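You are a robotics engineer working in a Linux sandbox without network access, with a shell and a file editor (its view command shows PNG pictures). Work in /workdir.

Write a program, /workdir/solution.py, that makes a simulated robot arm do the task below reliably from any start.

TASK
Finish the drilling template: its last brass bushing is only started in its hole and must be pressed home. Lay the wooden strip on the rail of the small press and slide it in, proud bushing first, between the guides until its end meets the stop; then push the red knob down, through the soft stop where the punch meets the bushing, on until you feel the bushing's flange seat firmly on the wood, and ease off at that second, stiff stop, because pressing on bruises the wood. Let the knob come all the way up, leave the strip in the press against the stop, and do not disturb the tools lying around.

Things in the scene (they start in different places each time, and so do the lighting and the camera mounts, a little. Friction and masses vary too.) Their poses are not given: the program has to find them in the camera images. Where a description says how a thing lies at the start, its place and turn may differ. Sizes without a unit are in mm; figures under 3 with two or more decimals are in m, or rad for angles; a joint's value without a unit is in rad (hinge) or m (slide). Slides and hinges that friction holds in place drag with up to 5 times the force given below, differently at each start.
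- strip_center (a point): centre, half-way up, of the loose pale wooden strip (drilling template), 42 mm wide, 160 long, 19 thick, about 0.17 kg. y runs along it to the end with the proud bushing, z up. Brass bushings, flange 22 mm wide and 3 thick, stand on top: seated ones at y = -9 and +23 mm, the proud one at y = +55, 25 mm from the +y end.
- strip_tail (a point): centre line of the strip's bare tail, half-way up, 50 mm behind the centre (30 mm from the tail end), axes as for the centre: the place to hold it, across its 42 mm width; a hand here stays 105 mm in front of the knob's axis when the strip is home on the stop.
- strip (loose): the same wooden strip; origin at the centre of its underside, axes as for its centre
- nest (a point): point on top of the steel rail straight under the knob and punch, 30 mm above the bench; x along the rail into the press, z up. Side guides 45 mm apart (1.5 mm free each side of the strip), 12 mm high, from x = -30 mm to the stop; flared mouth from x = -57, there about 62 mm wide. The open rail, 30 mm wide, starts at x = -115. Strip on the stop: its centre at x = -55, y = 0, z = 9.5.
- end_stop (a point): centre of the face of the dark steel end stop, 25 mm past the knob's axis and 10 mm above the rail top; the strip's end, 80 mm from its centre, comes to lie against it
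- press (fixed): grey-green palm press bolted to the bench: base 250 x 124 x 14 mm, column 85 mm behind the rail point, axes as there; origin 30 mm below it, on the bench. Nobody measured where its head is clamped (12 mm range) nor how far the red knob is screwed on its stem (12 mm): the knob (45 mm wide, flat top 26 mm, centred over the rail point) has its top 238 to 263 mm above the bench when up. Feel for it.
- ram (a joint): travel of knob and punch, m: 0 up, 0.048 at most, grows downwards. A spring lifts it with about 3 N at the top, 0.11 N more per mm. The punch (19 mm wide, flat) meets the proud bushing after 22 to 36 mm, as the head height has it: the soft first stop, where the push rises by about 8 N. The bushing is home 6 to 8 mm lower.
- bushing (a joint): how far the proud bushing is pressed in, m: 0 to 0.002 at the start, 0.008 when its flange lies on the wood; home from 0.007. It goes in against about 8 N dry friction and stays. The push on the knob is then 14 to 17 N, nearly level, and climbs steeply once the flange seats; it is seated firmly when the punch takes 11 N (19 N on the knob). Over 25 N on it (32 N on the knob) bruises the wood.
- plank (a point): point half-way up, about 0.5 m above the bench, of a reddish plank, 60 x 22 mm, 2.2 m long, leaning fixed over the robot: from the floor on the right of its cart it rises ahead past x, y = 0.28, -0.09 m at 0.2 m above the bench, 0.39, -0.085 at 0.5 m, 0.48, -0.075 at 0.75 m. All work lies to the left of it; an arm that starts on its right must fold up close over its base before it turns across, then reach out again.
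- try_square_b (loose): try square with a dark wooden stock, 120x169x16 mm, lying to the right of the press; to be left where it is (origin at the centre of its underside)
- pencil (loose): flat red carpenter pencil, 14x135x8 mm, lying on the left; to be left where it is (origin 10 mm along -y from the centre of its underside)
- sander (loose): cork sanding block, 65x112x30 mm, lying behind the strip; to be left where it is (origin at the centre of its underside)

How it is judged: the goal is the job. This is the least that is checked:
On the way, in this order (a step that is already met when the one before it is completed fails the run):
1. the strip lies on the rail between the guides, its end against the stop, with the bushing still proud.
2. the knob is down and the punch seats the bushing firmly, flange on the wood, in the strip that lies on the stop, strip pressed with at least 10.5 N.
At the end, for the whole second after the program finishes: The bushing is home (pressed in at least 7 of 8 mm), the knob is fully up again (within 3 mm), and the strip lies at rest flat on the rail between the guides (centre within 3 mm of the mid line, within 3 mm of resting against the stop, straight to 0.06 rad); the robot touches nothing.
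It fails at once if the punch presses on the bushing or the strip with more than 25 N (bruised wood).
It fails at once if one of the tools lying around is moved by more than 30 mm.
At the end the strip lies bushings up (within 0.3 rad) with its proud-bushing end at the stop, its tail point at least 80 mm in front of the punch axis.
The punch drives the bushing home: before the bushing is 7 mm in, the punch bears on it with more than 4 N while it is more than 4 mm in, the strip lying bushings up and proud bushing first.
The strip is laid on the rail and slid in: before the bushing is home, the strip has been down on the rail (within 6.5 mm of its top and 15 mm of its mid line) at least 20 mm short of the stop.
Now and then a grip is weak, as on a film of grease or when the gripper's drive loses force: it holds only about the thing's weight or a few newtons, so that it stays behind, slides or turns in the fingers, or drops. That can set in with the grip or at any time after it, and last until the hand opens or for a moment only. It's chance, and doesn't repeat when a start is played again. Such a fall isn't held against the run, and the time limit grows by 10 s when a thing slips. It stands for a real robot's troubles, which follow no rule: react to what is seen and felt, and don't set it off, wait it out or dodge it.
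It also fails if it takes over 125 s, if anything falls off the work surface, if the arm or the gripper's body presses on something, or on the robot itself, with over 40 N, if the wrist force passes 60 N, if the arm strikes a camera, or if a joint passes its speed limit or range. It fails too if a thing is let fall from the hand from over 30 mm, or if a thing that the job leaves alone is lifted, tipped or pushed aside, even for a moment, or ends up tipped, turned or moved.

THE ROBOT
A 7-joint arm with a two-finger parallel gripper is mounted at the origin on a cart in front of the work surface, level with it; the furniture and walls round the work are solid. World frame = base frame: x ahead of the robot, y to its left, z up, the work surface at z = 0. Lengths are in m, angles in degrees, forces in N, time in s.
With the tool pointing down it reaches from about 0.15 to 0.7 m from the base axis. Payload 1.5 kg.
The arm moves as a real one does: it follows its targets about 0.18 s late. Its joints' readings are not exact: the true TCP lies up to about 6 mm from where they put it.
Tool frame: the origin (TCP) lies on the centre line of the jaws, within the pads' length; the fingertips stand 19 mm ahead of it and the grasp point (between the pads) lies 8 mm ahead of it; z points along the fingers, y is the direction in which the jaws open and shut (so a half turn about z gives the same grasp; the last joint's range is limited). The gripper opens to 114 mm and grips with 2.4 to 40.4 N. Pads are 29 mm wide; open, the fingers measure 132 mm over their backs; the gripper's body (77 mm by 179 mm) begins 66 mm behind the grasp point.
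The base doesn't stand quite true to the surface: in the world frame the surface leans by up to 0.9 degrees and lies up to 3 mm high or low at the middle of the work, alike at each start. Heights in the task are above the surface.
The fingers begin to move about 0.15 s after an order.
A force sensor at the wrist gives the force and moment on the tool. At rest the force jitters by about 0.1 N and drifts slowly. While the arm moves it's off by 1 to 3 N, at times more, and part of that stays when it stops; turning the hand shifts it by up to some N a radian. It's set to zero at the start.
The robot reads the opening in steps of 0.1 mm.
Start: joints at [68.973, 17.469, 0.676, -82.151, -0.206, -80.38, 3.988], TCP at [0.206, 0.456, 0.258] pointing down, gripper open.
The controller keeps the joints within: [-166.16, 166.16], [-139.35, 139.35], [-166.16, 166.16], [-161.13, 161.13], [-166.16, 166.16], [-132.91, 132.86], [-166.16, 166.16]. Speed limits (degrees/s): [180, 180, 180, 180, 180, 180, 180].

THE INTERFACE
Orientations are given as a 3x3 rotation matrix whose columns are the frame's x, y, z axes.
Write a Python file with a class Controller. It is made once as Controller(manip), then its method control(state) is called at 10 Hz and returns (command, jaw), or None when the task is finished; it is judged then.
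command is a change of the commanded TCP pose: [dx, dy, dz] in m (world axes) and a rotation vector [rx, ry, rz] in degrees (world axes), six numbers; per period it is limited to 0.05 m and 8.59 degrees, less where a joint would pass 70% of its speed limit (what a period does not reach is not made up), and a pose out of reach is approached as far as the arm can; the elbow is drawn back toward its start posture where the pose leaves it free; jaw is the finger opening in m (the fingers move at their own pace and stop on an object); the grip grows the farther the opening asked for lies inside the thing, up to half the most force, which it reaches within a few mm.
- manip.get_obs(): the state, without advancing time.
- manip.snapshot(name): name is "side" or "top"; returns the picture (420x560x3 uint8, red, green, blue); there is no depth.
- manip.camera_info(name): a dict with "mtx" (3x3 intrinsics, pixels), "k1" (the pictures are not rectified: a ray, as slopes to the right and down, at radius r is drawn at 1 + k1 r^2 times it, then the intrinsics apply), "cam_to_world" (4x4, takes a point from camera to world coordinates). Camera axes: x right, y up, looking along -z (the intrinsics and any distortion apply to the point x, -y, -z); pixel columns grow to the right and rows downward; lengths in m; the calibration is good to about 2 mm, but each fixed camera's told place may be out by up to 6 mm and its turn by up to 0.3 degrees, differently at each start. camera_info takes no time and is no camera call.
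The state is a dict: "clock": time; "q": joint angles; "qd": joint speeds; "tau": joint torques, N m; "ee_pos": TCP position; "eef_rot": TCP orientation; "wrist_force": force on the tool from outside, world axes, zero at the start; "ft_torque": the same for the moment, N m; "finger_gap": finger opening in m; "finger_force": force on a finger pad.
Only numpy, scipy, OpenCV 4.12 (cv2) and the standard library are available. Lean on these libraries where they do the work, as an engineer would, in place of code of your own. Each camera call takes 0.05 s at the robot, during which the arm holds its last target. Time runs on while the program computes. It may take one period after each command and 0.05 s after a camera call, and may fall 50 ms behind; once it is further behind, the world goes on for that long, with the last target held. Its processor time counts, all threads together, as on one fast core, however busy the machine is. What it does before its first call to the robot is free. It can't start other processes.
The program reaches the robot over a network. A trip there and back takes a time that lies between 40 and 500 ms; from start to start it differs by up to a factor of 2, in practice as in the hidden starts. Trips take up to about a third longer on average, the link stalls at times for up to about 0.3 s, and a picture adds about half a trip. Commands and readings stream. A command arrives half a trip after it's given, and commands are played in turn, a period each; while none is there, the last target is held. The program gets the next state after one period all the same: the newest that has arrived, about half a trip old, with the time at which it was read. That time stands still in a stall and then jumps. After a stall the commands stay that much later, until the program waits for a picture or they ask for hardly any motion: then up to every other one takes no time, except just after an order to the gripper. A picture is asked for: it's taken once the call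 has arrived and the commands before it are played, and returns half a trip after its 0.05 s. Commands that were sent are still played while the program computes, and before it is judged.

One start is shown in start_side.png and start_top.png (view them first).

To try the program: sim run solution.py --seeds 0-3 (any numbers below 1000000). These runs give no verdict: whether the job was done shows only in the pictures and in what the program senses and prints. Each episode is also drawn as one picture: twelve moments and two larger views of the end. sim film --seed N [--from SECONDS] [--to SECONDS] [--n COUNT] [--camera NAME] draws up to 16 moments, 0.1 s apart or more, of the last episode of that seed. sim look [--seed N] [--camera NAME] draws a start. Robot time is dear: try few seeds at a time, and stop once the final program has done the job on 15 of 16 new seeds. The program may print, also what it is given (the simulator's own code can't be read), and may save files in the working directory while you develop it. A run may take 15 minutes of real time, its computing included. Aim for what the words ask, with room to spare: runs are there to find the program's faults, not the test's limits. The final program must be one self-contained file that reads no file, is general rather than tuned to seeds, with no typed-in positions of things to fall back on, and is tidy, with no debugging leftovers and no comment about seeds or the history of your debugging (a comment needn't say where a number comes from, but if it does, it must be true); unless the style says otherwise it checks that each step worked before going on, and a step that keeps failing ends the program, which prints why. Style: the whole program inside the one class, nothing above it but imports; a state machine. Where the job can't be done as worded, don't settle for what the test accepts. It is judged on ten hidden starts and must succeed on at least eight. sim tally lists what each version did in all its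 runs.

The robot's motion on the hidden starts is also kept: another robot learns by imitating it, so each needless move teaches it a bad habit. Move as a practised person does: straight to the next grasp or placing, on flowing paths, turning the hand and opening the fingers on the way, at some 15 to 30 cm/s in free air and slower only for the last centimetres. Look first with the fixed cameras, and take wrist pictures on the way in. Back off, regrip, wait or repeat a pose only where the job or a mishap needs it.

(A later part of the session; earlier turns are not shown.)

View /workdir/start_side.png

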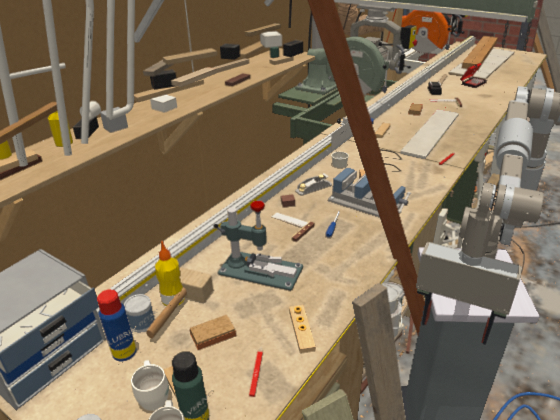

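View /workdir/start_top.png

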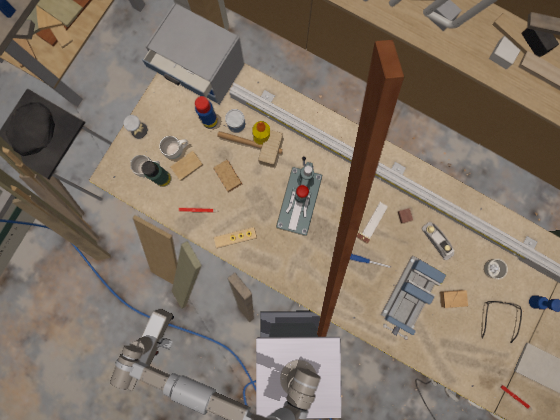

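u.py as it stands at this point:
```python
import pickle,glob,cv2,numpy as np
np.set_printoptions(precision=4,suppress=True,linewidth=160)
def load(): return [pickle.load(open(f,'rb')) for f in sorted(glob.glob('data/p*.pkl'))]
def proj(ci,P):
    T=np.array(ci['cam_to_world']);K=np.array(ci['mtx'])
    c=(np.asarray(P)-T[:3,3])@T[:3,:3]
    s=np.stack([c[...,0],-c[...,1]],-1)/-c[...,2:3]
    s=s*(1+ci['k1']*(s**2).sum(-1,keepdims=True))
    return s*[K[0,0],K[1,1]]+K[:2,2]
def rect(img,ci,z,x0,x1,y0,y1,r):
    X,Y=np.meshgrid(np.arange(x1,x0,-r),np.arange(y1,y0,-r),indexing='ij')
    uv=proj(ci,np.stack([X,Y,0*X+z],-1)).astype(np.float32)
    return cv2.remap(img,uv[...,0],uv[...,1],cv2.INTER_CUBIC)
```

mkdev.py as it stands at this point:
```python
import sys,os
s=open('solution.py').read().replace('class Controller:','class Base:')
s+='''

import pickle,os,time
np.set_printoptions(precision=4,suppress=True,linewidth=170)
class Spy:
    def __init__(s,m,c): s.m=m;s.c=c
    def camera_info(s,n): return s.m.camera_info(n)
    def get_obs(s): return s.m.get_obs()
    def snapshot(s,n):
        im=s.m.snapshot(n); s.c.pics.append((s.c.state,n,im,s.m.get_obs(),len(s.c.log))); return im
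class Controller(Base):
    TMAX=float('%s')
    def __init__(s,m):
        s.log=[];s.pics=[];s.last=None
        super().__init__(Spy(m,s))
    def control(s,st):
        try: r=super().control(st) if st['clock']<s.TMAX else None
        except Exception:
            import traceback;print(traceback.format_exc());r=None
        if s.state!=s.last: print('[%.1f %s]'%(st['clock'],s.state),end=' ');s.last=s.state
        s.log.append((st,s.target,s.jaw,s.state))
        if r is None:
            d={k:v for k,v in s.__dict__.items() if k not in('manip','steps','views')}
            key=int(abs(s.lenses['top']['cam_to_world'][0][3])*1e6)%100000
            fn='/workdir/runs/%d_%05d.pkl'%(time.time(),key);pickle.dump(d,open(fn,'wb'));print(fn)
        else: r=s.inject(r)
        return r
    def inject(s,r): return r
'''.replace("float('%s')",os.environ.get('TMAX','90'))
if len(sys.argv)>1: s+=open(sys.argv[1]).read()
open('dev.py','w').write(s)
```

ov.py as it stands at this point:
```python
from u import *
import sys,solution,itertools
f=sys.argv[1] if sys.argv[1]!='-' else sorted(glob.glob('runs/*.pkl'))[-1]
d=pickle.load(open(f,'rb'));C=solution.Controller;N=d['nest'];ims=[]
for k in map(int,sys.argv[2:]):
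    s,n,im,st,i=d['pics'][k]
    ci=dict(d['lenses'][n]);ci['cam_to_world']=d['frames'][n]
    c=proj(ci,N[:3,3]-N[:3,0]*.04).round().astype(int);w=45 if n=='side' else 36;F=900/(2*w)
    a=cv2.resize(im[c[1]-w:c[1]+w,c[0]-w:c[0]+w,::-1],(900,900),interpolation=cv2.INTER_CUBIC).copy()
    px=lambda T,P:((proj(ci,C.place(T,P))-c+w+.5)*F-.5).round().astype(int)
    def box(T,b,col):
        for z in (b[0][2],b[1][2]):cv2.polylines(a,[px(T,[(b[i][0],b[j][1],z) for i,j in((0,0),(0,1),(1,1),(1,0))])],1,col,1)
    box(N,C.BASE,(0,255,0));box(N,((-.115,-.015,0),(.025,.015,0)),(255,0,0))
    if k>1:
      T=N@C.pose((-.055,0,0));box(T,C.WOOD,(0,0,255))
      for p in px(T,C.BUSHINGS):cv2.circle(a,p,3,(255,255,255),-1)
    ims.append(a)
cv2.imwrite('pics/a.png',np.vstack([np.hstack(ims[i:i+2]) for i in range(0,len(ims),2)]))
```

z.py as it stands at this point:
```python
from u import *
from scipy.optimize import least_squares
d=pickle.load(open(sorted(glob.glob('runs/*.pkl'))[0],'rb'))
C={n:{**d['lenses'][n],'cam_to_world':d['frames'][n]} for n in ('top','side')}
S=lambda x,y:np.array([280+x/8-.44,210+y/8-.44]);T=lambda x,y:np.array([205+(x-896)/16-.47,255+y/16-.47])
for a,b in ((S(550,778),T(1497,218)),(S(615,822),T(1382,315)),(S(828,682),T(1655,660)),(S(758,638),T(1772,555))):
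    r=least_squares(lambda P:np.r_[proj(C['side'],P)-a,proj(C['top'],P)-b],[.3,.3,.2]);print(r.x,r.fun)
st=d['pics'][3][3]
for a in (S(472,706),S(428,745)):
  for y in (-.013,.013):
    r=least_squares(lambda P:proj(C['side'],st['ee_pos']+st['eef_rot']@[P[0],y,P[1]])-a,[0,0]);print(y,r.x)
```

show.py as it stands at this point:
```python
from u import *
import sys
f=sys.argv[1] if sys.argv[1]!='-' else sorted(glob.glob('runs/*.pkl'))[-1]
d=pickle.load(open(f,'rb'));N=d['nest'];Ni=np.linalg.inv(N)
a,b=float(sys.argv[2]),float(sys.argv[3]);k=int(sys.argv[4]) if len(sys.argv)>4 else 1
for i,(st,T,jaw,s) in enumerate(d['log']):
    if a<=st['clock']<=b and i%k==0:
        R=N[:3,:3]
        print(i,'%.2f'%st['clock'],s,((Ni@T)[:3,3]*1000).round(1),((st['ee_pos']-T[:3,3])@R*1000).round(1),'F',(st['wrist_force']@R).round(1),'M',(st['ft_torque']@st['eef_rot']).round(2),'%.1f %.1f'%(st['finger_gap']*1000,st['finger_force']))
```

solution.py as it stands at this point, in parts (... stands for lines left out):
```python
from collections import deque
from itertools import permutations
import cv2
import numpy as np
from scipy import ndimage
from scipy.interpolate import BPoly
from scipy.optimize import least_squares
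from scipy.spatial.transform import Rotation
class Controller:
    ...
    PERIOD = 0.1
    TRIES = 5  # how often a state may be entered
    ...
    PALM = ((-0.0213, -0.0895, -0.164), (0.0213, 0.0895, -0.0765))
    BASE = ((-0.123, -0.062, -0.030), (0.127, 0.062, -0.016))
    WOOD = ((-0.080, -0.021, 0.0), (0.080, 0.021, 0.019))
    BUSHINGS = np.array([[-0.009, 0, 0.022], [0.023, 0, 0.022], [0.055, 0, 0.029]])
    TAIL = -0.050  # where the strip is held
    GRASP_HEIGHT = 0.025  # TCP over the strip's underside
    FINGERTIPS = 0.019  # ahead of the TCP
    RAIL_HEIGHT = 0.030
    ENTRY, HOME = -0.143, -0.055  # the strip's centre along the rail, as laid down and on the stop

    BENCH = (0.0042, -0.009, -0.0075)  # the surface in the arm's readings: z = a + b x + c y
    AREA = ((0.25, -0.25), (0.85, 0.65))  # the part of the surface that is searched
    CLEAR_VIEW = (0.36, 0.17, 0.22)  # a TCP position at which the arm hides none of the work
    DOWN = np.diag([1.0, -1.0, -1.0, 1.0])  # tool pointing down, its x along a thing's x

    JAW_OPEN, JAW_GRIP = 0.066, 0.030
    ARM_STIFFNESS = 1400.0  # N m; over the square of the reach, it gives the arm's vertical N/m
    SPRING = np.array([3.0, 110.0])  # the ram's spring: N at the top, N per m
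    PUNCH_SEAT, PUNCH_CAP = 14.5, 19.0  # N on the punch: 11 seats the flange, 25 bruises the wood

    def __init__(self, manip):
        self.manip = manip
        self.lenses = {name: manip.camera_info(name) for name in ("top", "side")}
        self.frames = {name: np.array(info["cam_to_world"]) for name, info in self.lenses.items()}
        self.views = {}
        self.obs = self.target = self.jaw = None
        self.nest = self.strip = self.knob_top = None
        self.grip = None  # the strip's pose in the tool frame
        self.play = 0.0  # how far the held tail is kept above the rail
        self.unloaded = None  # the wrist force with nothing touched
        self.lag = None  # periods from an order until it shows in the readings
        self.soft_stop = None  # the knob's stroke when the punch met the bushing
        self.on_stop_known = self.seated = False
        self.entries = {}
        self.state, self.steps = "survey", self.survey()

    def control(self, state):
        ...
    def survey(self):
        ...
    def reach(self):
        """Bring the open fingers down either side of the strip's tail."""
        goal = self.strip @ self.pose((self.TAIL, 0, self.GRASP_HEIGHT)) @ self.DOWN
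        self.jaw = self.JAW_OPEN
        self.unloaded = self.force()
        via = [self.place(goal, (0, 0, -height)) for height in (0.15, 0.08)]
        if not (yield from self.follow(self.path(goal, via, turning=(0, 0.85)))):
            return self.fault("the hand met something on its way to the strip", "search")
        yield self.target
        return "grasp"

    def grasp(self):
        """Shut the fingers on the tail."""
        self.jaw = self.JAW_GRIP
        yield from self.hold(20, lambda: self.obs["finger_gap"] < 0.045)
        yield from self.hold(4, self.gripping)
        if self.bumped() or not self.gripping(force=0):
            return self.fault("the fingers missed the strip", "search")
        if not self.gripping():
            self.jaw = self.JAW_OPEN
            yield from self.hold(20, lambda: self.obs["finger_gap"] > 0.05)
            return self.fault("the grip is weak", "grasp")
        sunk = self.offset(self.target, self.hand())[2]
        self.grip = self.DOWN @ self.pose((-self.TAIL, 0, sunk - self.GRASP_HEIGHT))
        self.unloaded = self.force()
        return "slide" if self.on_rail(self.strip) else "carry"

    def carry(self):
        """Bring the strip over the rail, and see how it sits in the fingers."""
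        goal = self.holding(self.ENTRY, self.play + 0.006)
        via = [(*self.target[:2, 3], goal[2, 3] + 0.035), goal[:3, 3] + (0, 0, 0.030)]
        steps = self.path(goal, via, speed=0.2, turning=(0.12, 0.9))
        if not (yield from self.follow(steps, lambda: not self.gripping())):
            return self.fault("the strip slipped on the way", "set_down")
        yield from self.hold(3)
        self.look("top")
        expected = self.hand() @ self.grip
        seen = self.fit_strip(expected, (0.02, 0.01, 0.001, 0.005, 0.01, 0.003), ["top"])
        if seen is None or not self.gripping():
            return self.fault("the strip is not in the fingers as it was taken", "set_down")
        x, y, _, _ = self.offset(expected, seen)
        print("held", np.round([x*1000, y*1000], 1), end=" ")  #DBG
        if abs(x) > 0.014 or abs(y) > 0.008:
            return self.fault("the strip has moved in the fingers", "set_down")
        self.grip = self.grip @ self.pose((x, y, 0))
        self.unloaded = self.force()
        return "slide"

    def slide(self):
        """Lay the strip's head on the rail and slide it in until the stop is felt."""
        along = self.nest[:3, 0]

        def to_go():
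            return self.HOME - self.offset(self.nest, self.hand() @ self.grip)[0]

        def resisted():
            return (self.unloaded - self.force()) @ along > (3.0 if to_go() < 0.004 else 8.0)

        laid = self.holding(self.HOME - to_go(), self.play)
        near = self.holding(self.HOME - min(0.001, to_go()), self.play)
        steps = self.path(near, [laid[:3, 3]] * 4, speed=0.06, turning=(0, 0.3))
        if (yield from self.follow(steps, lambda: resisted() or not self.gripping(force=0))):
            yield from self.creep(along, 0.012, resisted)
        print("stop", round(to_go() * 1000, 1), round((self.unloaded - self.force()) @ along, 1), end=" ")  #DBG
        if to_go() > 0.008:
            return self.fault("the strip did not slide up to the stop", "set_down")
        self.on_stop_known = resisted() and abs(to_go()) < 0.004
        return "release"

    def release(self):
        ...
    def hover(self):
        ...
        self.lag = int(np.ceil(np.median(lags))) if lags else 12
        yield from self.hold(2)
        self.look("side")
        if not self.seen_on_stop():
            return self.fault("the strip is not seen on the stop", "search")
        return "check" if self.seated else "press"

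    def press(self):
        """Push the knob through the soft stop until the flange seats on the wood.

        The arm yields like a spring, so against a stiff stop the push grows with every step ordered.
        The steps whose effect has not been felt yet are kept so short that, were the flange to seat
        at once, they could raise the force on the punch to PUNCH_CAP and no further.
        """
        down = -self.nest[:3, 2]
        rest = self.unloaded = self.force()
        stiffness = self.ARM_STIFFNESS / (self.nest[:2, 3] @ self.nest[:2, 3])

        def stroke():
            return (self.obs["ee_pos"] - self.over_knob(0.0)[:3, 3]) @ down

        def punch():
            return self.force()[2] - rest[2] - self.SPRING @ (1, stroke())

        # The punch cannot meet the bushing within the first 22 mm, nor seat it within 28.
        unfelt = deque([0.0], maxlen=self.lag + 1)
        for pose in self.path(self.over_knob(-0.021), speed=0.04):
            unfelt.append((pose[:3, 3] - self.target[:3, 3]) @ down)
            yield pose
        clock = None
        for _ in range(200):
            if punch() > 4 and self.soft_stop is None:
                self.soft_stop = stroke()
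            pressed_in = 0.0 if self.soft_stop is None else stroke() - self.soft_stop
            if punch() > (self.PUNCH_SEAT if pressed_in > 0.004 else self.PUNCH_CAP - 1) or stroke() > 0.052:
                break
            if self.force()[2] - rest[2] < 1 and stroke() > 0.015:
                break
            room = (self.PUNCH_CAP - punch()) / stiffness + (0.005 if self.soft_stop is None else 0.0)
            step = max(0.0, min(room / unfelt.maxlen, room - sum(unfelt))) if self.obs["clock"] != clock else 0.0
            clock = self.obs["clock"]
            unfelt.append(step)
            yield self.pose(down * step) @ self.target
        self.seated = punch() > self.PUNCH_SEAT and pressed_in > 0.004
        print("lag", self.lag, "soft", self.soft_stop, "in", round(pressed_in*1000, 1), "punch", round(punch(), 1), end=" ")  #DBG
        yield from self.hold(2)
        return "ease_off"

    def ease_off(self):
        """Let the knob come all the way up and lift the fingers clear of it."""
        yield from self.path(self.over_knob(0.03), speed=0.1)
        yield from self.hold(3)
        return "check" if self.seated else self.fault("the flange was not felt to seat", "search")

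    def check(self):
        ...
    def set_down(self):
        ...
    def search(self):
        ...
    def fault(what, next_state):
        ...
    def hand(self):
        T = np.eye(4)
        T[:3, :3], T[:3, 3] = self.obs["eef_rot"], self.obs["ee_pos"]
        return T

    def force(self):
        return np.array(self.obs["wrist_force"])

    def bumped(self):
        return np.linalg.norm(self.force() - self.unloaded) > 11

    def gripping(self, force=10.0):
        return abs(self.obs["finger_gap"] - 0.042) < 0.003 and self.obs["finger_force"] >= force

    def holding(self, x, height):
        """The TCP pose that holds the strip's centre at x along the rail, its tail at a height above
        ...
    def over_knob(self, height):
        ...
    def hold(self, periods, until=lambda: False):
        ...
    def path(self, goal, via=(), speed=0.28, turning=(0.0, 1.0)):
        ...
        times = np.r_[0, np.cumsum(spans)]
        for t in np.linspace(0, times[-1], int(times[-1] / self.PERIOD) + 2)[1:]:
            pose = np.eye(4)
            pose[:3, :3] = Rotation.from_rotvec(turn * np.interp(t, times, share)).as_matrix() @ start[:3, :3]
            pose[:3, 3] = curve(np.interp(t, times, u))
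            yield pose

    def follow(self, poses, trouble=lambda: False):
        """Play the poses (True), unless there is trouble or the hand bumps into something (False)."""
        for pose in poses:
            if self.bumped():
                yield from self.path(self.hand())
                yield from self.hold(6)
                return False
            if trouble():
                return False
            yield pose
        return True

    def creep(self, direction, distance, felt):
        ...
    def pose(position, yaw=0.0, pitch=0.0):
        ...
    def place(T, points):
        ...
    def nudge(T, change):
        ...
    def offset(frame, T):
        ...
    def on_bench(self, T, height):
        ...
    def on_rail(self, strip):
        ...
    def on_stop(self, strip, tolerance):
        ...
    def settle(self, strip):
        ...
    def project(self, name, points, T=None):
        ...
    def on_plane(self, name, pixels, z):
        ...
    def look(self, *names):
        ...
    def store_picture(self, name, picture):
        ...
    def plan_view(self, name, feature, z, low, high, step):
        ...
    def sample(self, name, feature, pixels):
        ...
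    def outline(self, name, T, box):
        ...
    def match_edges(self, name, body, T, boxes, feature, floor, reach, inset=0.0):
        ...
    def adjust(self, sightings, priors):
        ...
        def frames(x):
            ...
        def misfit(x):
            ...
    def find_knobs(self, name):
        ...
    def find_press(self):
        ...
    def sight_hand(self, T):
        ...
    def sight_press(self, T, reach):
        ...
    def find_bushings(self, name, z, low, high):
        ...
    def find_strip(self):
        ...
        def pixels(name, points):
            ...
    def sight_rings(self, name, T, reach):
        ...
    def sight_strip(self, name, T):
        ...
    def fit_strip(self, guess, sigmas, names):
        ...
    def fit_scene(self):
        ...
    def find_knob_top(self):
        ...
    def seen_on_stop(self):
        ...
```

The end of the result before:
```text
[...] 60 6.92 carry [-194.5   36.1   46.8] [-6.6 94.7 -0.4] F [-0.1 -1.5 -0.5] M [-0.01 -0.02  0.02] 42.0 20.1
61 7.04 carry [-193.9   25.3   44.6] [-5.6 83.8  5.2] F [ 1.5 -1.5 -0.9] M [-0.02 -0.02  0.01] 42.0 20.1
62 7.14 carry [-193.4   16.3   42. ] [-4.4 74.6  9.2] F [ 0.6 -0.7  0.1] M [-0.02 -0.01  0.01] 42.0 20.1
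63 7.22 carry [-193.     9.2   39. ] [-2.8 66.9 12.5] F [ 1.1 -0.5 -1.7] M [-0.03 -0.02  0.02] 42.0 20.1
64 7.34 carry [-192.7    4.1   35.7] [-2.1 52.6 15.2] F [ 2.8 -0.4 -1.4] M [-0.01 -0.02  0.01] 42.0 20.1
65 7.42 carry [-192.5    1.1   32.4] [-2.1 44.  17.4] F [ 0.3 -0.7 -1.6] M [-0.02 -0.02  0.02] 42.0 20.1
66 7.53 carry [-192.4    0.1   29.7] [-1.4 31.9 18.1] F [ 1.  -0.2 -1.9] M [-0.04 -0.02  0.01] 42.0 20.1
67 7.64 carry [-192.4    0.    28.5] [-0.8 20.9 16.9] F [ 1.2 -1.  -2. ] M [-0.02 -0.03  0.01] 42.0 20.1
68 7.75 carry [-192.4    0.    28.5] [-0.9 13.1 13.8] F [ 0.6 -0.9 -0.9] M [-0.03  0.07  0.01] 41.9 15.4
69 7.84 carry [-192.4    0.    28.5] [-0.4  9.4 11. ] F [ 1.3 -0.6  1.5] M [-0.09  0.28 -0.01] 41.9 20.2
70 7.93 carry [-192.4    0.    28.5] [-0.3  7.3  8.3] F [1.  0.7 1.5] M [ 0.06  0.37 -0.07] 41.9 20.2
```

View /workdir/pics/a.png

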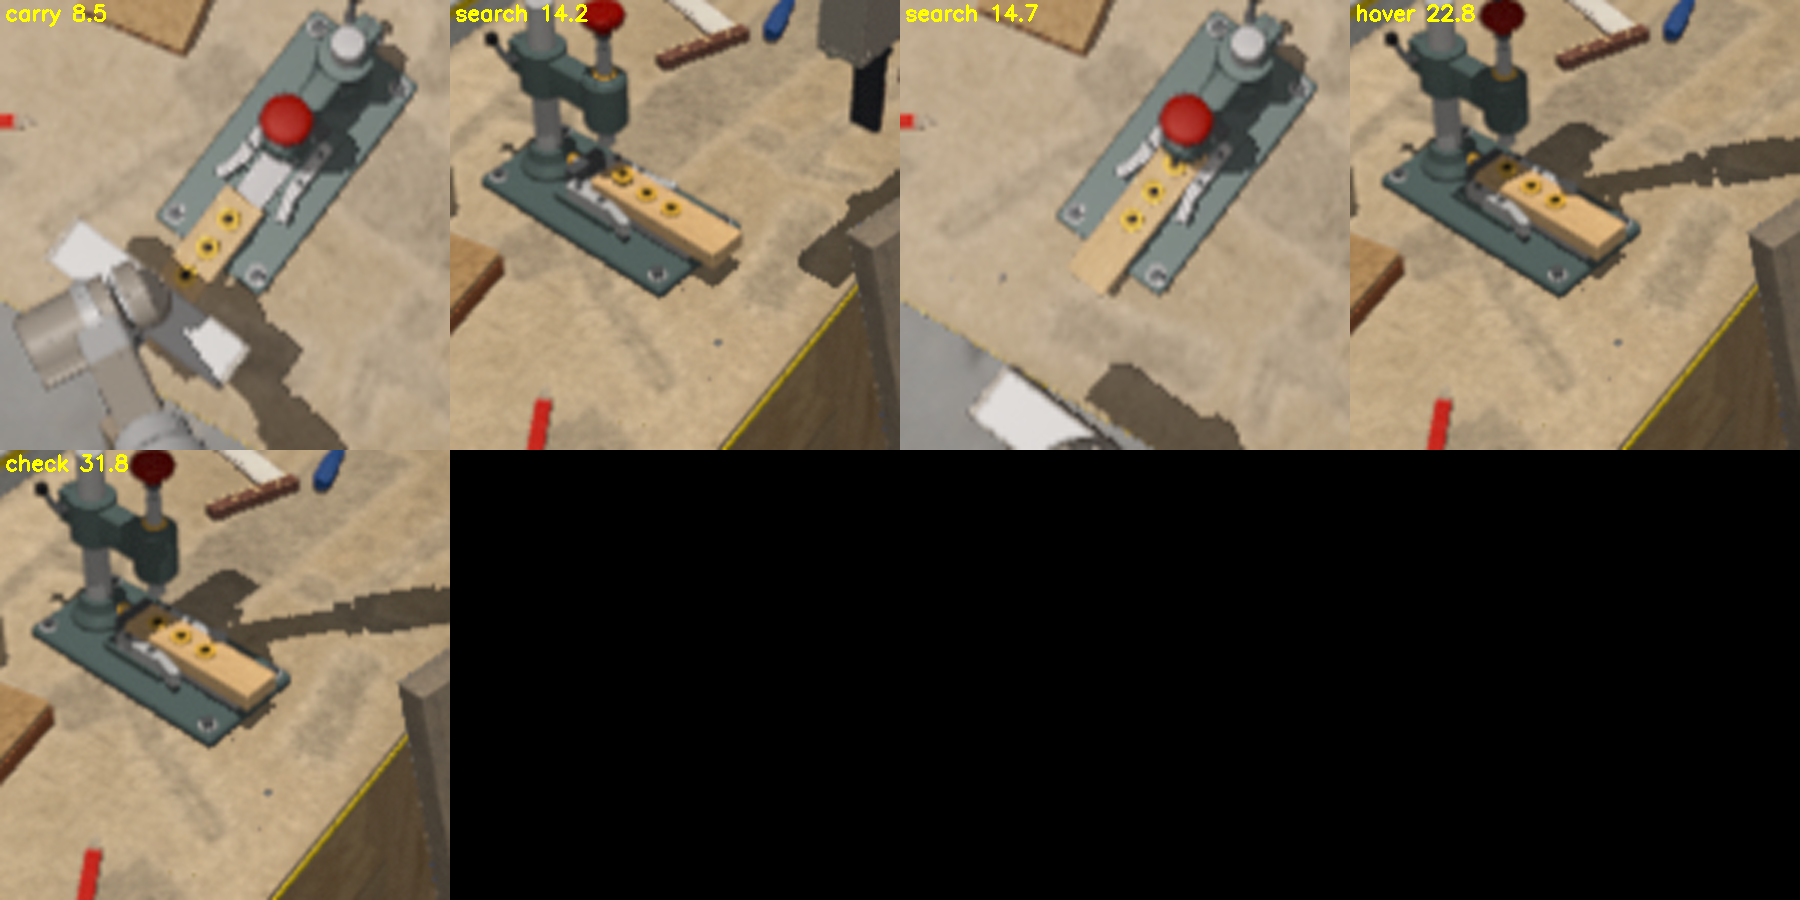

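```bash
cd /workdir; python3 - <<'E'
s=open('solution.py').read()
def rep(a,b):
    global s
    assert a in s,a
    s=s.replace(a,b)
a=s.index("    def press(self):");b=s.index("    def ease_off")
s=s[:a]+'''    def press(self):
        """Push the knob through the soft stop until the flange seats on the wood.

        The arm yields like a spring, so against a stiff stop the push grows with every step ordered.
        The steps that have not been felt yet are kept so short that, were the flange to seat as early
        as it can, they could raise the force on the punch only a little above the seating force.
        """
        down, rest = -self.nest[:3, 2], self.force()[2]
        top = self.over_knob(0.0)[:3, 3]
        stiffness = self.ARM_STIFFNESS / (top[:2] @ top[:2])
        unfelt = deque([0.0], maxlen=self.lag + 1)
        for pose in self.path(self.over_knob(-0.022), speed=0.045):  # the punch cannot touch before this
            unfelt.append((pose[:3, 3] - self.target[:3, 3]) @ down)
            yield pose
        drags, clock = [], None
        for _ in range(200):
            stroke, push = (self.obs["ee_pos"] - top) @ down, self.force()[2] - rest
            punch = push - self.SPRING @ (1, stroke)
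            if self.soft_stop is None and punch > 4 and stroke > 0.015:
                self.soft_stop = stroke
            driven = 0.0 if self.soft_stop is None else stroke - self.soft_stop
            if 0.001 < driven < 0.005:
                drags.append(punch)
            firm = np.clip(np.median(drags) + 3.5 if drags else 0, *self.SEATING)
            if driven > 0.005 and punch > firm:
                self.seated = True
                break
            if punch > self.PUNCH_LIMIT - 1 or stroke > 0.052 or stroke > 0.018 and push < 1:
                break
            free = max(0.005 - driven, 0.0)  # the bushing goes in at least 6 mm
            room = (min(firm + 4, self.PUNCH_LIMIT) - punch) / stiffness + free
            step = max(0.0, min(room / unfelt.maxlen, room - sum(unfelt))) if self.obs["clock"] != clock else 0.0
            clock = self.obs["clock"]
            unfelt.append(step)
            yield self.pose(down * step) @ self.target
        print("lag", self.lag, "soft", self.soft_stop and round(self.soft_stop*1000, 1), "in", round(driven*1000, 1), "drag", np.round(np.median(drags),1), "punch", round(punch, 1), end=" ")  #DBG
        return "ease_off"

'''+s[b:]
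rep('''    PUNCH_SEAT, PUNCH_CAP = 14.5, 19.0  # N on the punch: 11 seats the flange, 25 bruises the wood
''','''    # Forces on the punch, N: 11 seats the flange and 25 bruises the wood.
    SEATING = (14.5, 20.0)  # least and most at which to stop, according to the bushing's drag
    PUNCH_LIMIT = 22.0
''')
rep('''        self.unloaded = self.force()
        return "slide" if''','''        self.unloaded, self.slack_moment = self.force(), self.pitch_moment()
        return "slide" if''')
rep('''        self.grip = self.grip @ self.pose((x, y, 0))
        self.unloaded = self.force()
''','''        # A strip that has sunk in the fingers bears on the rail already, and must go no lower.
        sunk = self.LOOK_HEIGHT if self.pitch_moment() > self.slack_moment + 0.08 else 0.0
        self.grip = self.grip @ self.pose((x, y, -sunk))
        if not sunk:
            self.unloaded = self.force()
        print("dM", round(self.pitch_moment() - self.slack_moment, 2), end=" ")  #DBG
''')
rep("self.play + 0.006)","self.play + self.LOOK_HEIGHT)")
rep("    ENTRY, HOME =","    LOOK_HEIGHT = 0.006  # the held strip stops this far above its sliding height to be looked at\n    ENTRY, HOME =")
rep('''            return (self.unloaded - self.force()) @ along > (3.0 if to_go() < 0.004 else 8.0)
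''','''            load = self.force() - self.unloaded
            return -load @ along - 0.25 * max(load[2] - 2, 0) > (3.0 if to_go() < 0.004 else 8.0)
''')
rep("lambda: resisted() or not self.gripping(force=0))","lambda: resisted() or not self.gripping(force=0), limit=22)")
rep("def follow(self, poses, trouble=lambda: False):","def follow(self, poses, trouble=lambda: False, limit=11):")
rep("            if self.bumped():\n","            if self.bumped(limit):\n")
rep('''    def bumped(self):
        return np.linalg.norm(self.force() - self.unloaded) > 11
''','''    def pitch_moment(self):
        """Moment about the jaws' axis; it rises when the held strip's head is pushed up."""
        return np.asarray(self.obs["ft_torque"]) @ np.asarray(self.obs["eef_rot"])[:, 1]

    def bumped(self, limit=11):
        return np.linalg.norm(self.force() - self.unloaded) > limit
''')
rep("        self.lag = None ","        self.slack_moment = None  # the pitch moment before the strip is lifted\n        self.lag = None ")
open('solution.py','w').write(s)
E
cat > sm.py <<'E'
from u import *
import sys,fk
for f in sorted(glob.glob('runs/*.pkl'))[-int(sys.argv[1]):]:
    d=pickle.load(open(f,'rb'));L=d['log'];N=d['nest'];S=np.array([l[3] for l in L]);F=np.array([l[0]['wrist_force'] for l in L])@N[:3,:3]
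    q=np.array([l[0]['q'] for l in L]);P=np.array([l[0]['ee_pos'] for l in L])
    o=f[5:-4]+' nest %s'%N[:2,3].round(2)
    g=np.where(S=='carry')[0]
    if len(g): i=g[0];o+=' tips %.1f dF@grasp %s'%((P[i,2]-.019-(.0042-.009*P[i,0]-.0075*P[i,1]))*1000,(F[i-3:i+2]-F[i-5]).__abs__().max(0).round(1))
    g=np.where(S=='slide')[0]
    if len(g): o+=' slide %s'%abs(F[g[0]:g[-1]+6]-F[g[0]]).max(0).round(1)
    g=np.where(S=='press')[0]
    if len(g):
        j=g[0]+F[g[0]:g[-1]+10,2].argmax();st=N[2,3]+d['knob_top']+.0204-P[j,2]
        t=g[0]+np.argmax(F[g[0]:,2]-F[g[0],2]>2)
        o+=' push %s punch %.1f touch %.1f'%((F[j]-F[g[0]]).round(1),F[j,2]-F[g[0],2]-3-110*st,(N[2,3]+d['knob_top']+.0204-P[t,2])*1000)
    print(o,'plank',fk.plank(q[::3]).round(3),'q4 %.0f q7 %.0f'%(q[:,3].max(),abs(q[:,6]).max()))
E
TMAX=80 python3 mkdev.py; sim run dev.py --seeds 1-4; python3 sm.py 4
```

```text
seed 1: stopped at 21.79 s: the force at the wrist passed 60 N (21.79 s, 0.36 s of it while the program computed)
  peaks (forces smoothed over 0.04 s; joint_speed as a share of its limit): {'wrist_N': 60.49, 'joint_speed': 0.67}
  printed:
    [0.0 survey] [0.5 reach] [5.1 grasp] [5.9 carry] held [ 0.5 -0.3] dM -0.11 [8.2 slide] stop 0.1 4.5 [11.9 release] [12.2 hover] Trouble: the strip is not seen on the stop.
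    [14.8 search] found [   -8.5    -0.7    -4.4 -3131.4] [0.01 0.06 1.  ] [17.8 reach] 
seed 2: ran (23.19 s, 0.27 s of it while the program computed)
  peaks (forces smoothed over 0.04 s; joint_speed as a share of its limit): {'wrist_N': 25.93, 'joint_speed': 0.34}
  printed:
    [0.0 survey] [0.5 reach] [5.1 grasp] [5.8 carry] held [3.4 0.2] dM -0.11 [8.5 slide] stop 0.2 4.0 [11.9 release] [12.2 hover] home [-56.    1.7  -0.4   1.7] [14.7 press] lag 5 soft 26.2 in 7.4 drag 12.2 punch 16.2 [19.9 ease_off] home [-56.1   1.7  -0.4   2. ] knob -0.5 Done: the bushing is home.
    [21.4 None] /workdir/runs/1799215816_26876.pkl
seed 3: ran (45.03 s, 0.78 s of it while the program computed)
  peaks (forces smoothed over 0.04 s; joint_speed as a share of its limit): {'wrist_N': 6.68, 'joint_speed': 0.31}
  printed:
    [0.0 survey] [0.5 reach] [4.8 grasp] [5.6 carry] held [-0.7 -1.1] dM -0.06 [8.4 slide] stop 1.2 3.8 [12.0 release] [12.3 hover] Trouble: the strip is not seen on the stop.
    [14.8 search] found [-55.    1.5  -1.2  -3.7] [-0.01 -0.06  1.  ] [17.6 hover] Trouble: the strip is not seen on the stop.
    [21.2 search] found [-55.1   1.5  -1.2  -4. ] [-0.01 -0.06  1.  ] [23.8 hover] Trouble: the strip is not seen on the stop.
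    [27.5 search] found [-55.1   1.4  -1.1  -3.1] [-0.01 -0.05  1.  ] [30.1 hover] Trouble: the strip is not seen on the stop.
    [33.7 search] found [-55.    1.5  -1.2  -2.9] [-0.01 -0.06  1.  ] [36.3 hover] Trouble: the strip is not seen on the stop.
    [39.9 search] found [-55.1   1.5  -1.3  -4.1] [-0.01 -0.06  1.  ] Stopping: the step 'hover' keeps failing.
    [42.5 hover] /workdir/runs/1799215839_42114.pkl
seed 4: stopped at 20.42 s: the arm or the gripper's body pressed on something with over 40 N (gripper body/arm wrist3 on knob_c0) (20.42 s, 0.36 s of it while the program computed)
  peaks (forces smoothed over 0.04 s; joint_speed as a share of its limit): {'wrist_N': 46.52, 'joint_speed': 0.48}
  printed:
    [0.0 survey] [0.5 reach] [4.9 grasp] [5.7 carry] held [-0.3 -0.5] dM -0.08 [8.1 slide] stop 1.2 3.7 [11.3 release] [11.6 hover] Trouble: the strip is not seen on the stop.
    [14.2 search] found [ -39.1   -0.6    2.9 3135.5] [-0.08  0.11  0.99] [16.9 reach] 
seed 1 drawn, picture: /workdir/pics/film_23_1.png
seed 2 drawn, picture: /workdir/pics/film_23_2.png
seed 3 drawn, picture: /workdir/pics/film_23_3.png
seed 4 drawn, picture: /workdir/pics/film_23_4.png
4 run
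1799215513_40768 nest [0.63 0.1 ] tips 2.0 dF@grasp [0.8 0.3 1.5] slide [6.1 1.3 2.8] push [-3.  -3.  12.2] punch 5.8 touch -0.1 plank [0.27  0.196 0.266] q4 -53 q7 129
1799215707_40768 nest [0.63 0.1 ] tips 2.0 dF@grasp [0.8 0.3 1.5] slide [ 5.8  1.4 14.9] push [-8.4 -6.4 23.7] punch 16.5 touch 0.4 plank [0.271 0.198 0.252] q4 -53 q7 129
1799215816_26876 nest [0.59 0.  ] tips 2.2 dF@grasp [0.9 0.9 1.2] slide [6.5 1.2 3.3] push [-9.7 -4.9 23.5] punch 16.8 touch 1.6 plank [0.264 0.145 0.166] q4 -55 q7 115
1799215839_42114 nest [0.56 0.01] tips 2.8 dF@grasp [0.3 0.2 0.8] slide [6.5 1.7 3.2] plank [0.285 0.147 0.143] q4 -59 q7 83
```

```bash
cd /workdir; python3 ov.py - 3 4 5 2
```

View /workdir/pics/a.png

View /workdir/pics/film_23_4.png

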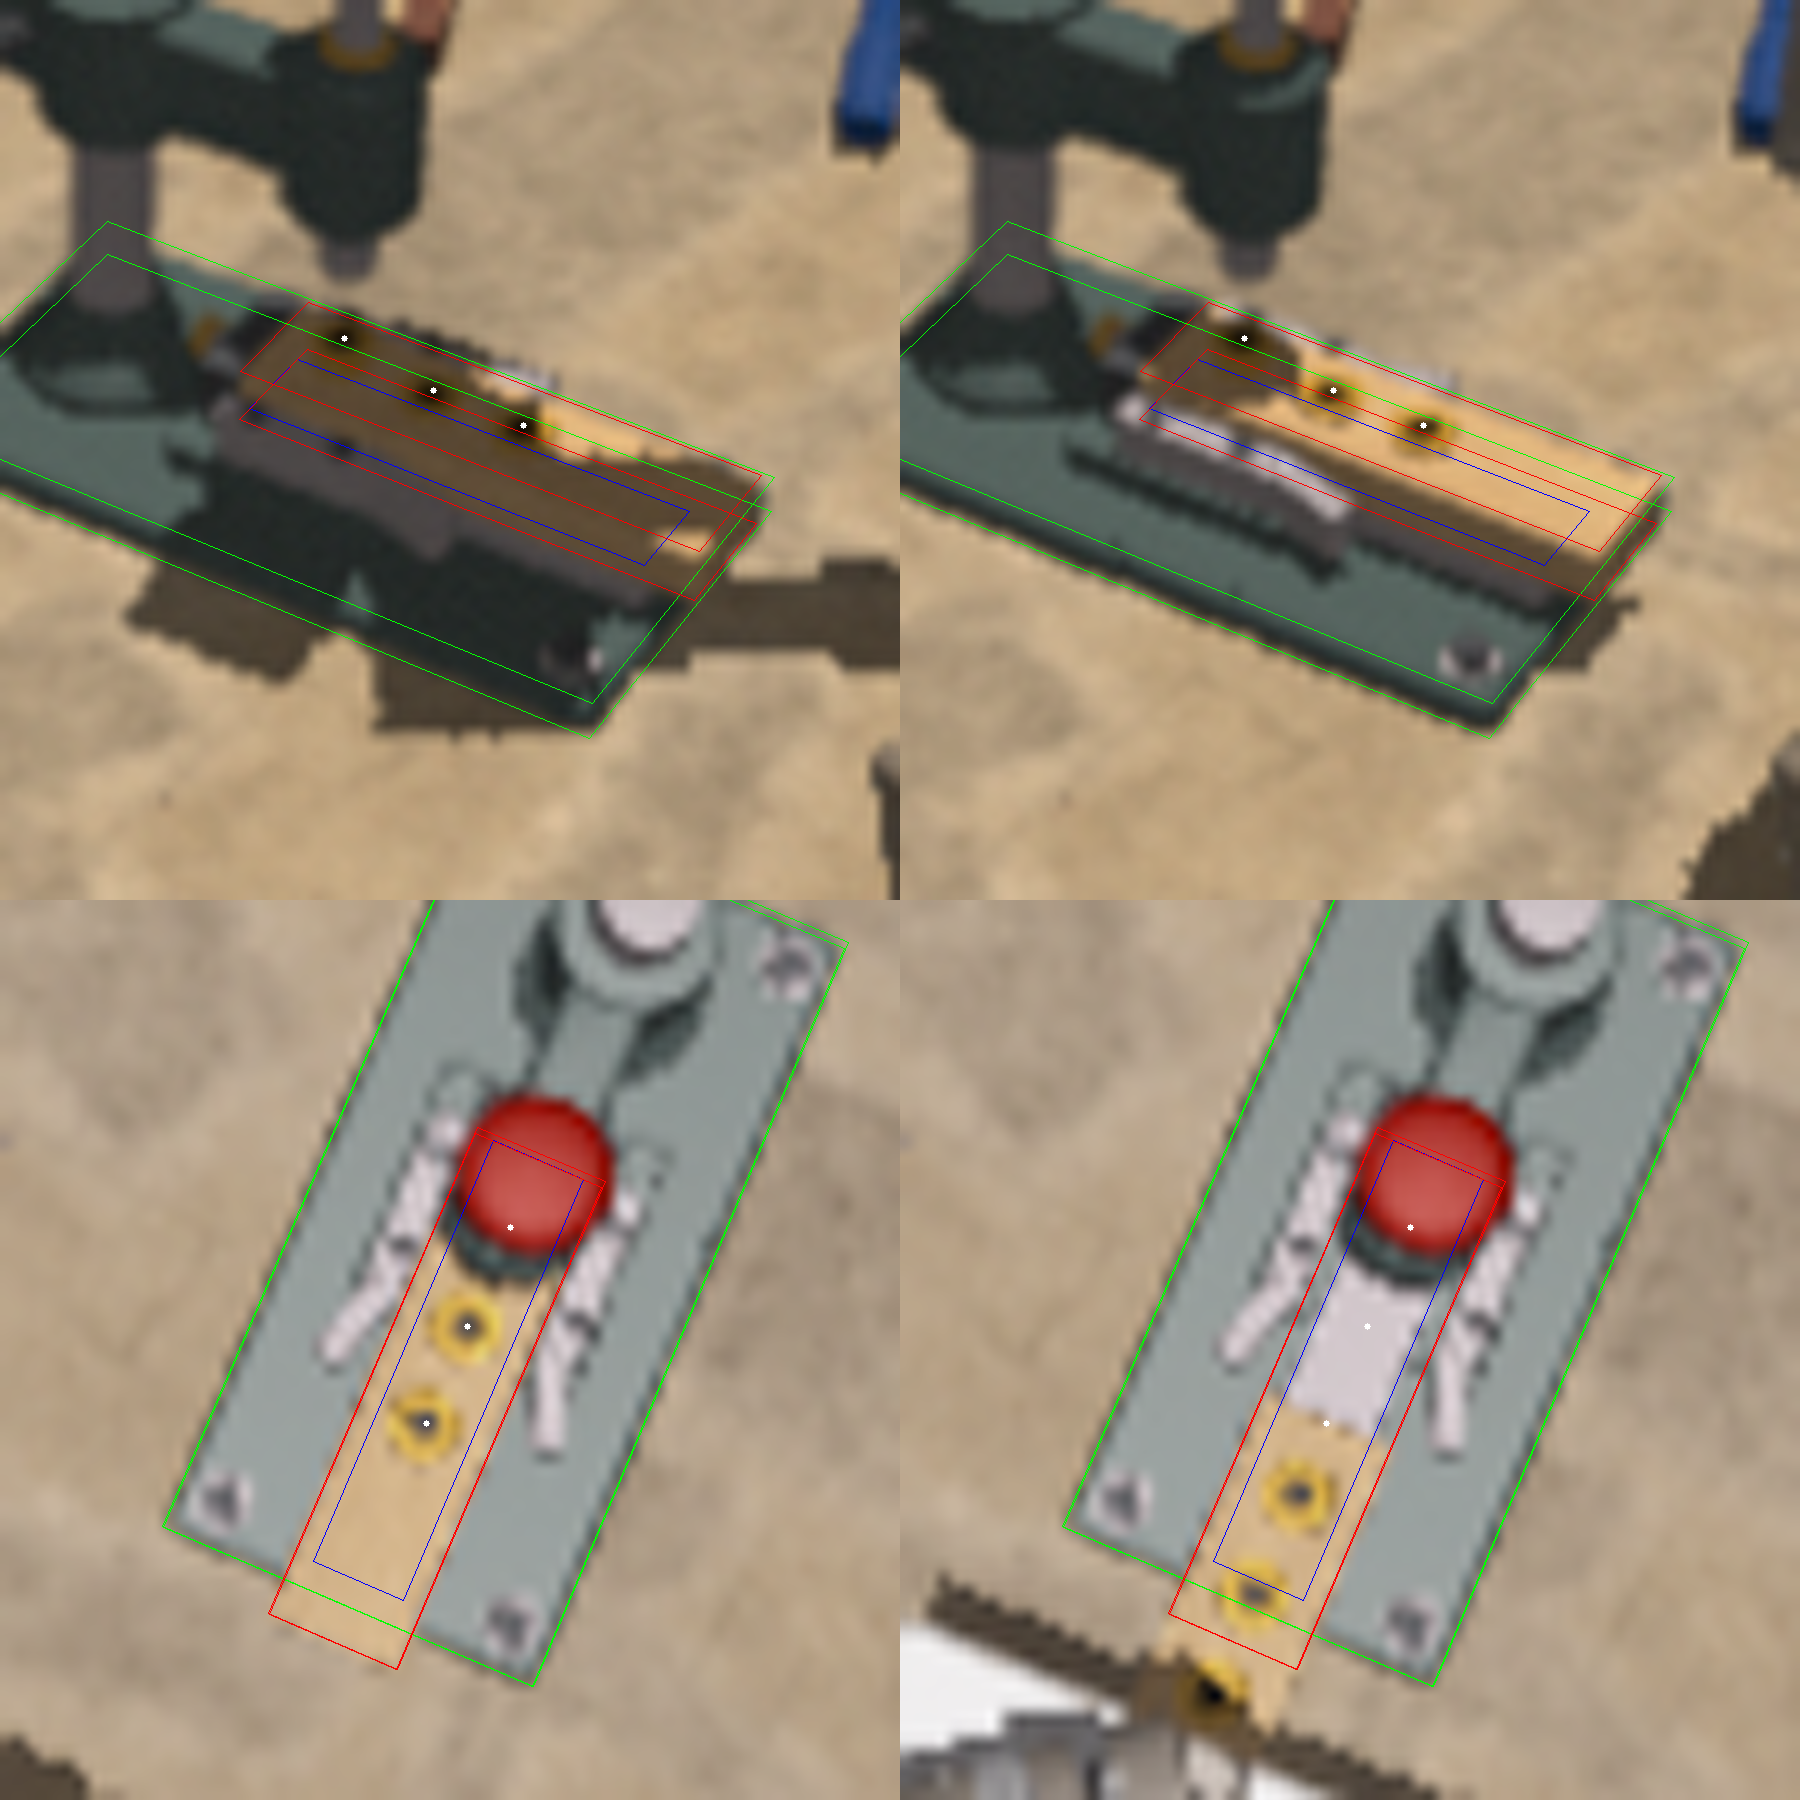

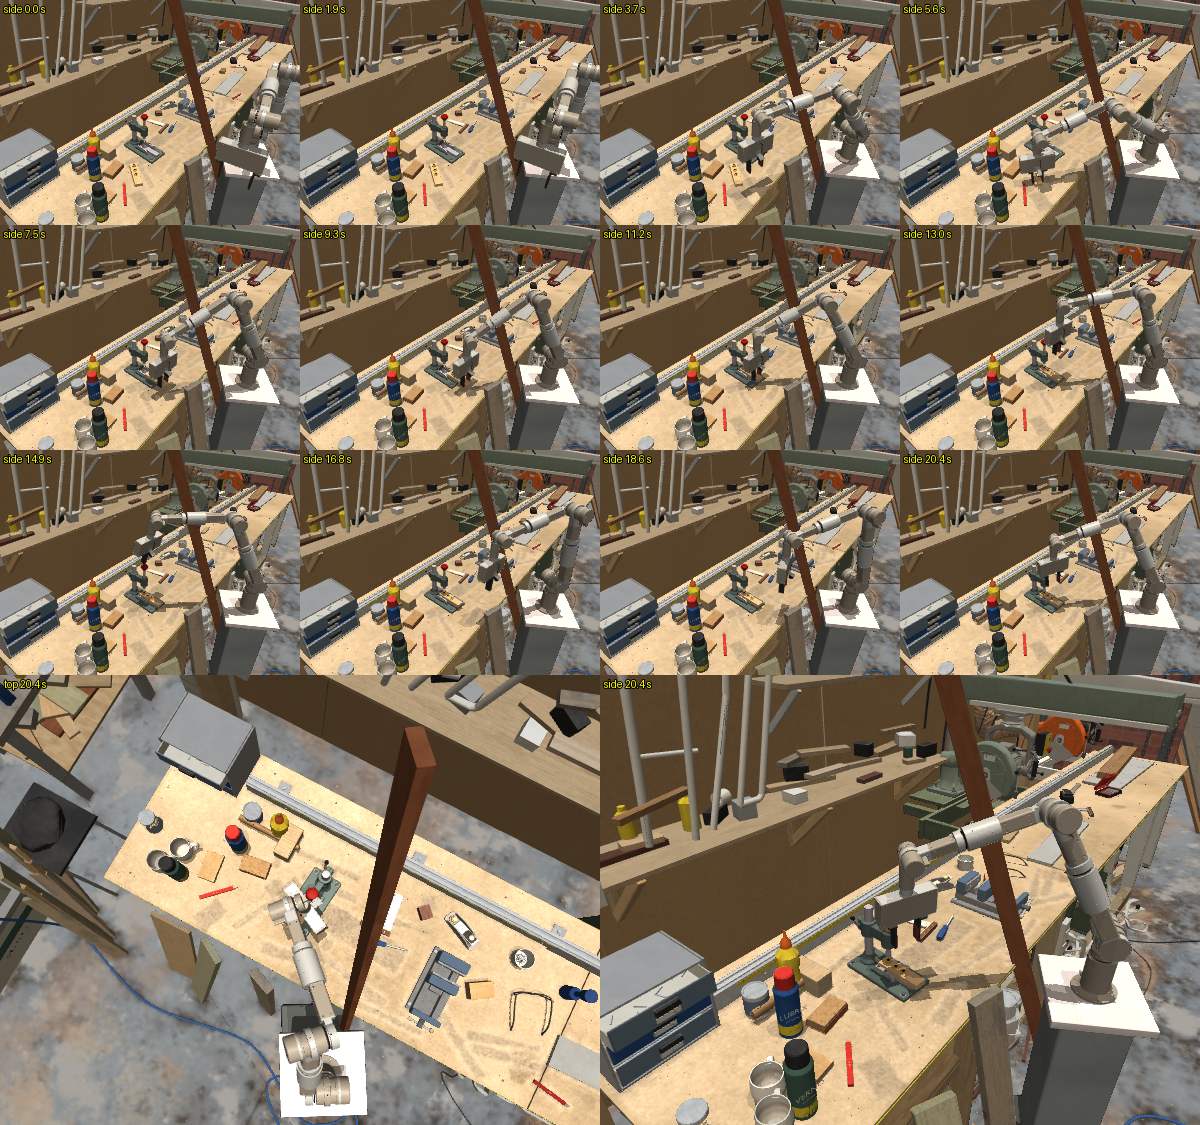

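```bash
cd /workdir; cat > z.py <<'E'
from u import *
rows=[]
fs=sorted(glob.glob('runs/*.pkl'))
for f,k in ((fs[-1],3),(fs[-1],2),(fs[-2],3),(fs[-2],2),(fs[-3],5)):
    d=pickle.load(open(f,'rb'));N=d['nest'];s,n,im,st,i=d['pics'][k]
    ci=dict(d['lenses'][n]);ci['cam_to_world']=d['frames'][n]
    a,b=np.meshgrid(np.arange(-.2,.05,.0006),np.arange(-.05,.05,.0006))
    uv=proj(ci,N[:3,3]+a[...,None]*N[:3,0]+b[...,None]*N[:3,1]+[0,0,.022]).astype(np.float32)
    r,g,bl=cv2.split(im.astype(np.float32));t=r+g+bl+10
    fe=[(g-bl)/t*800,(g-bl)/(t+30)*900,np.log(t)*80-280]
    rows.append(np.hstack([cv2.remap(im,uv,None,cv2.INTER_CUBIC)[...,::-1]]+[cv2.cvtColor(np.clip(cv2.remap(x,uv,None,cv2.INTER_CUBIC),0,255).astype(np.uint8),cv2.COLOR_GRAY2BGR) for x in fe]))
cv2.imwrite('pics/a.png',np.vstack(rows))
E
python3 z.py
```

View /workdir/pics/a.png

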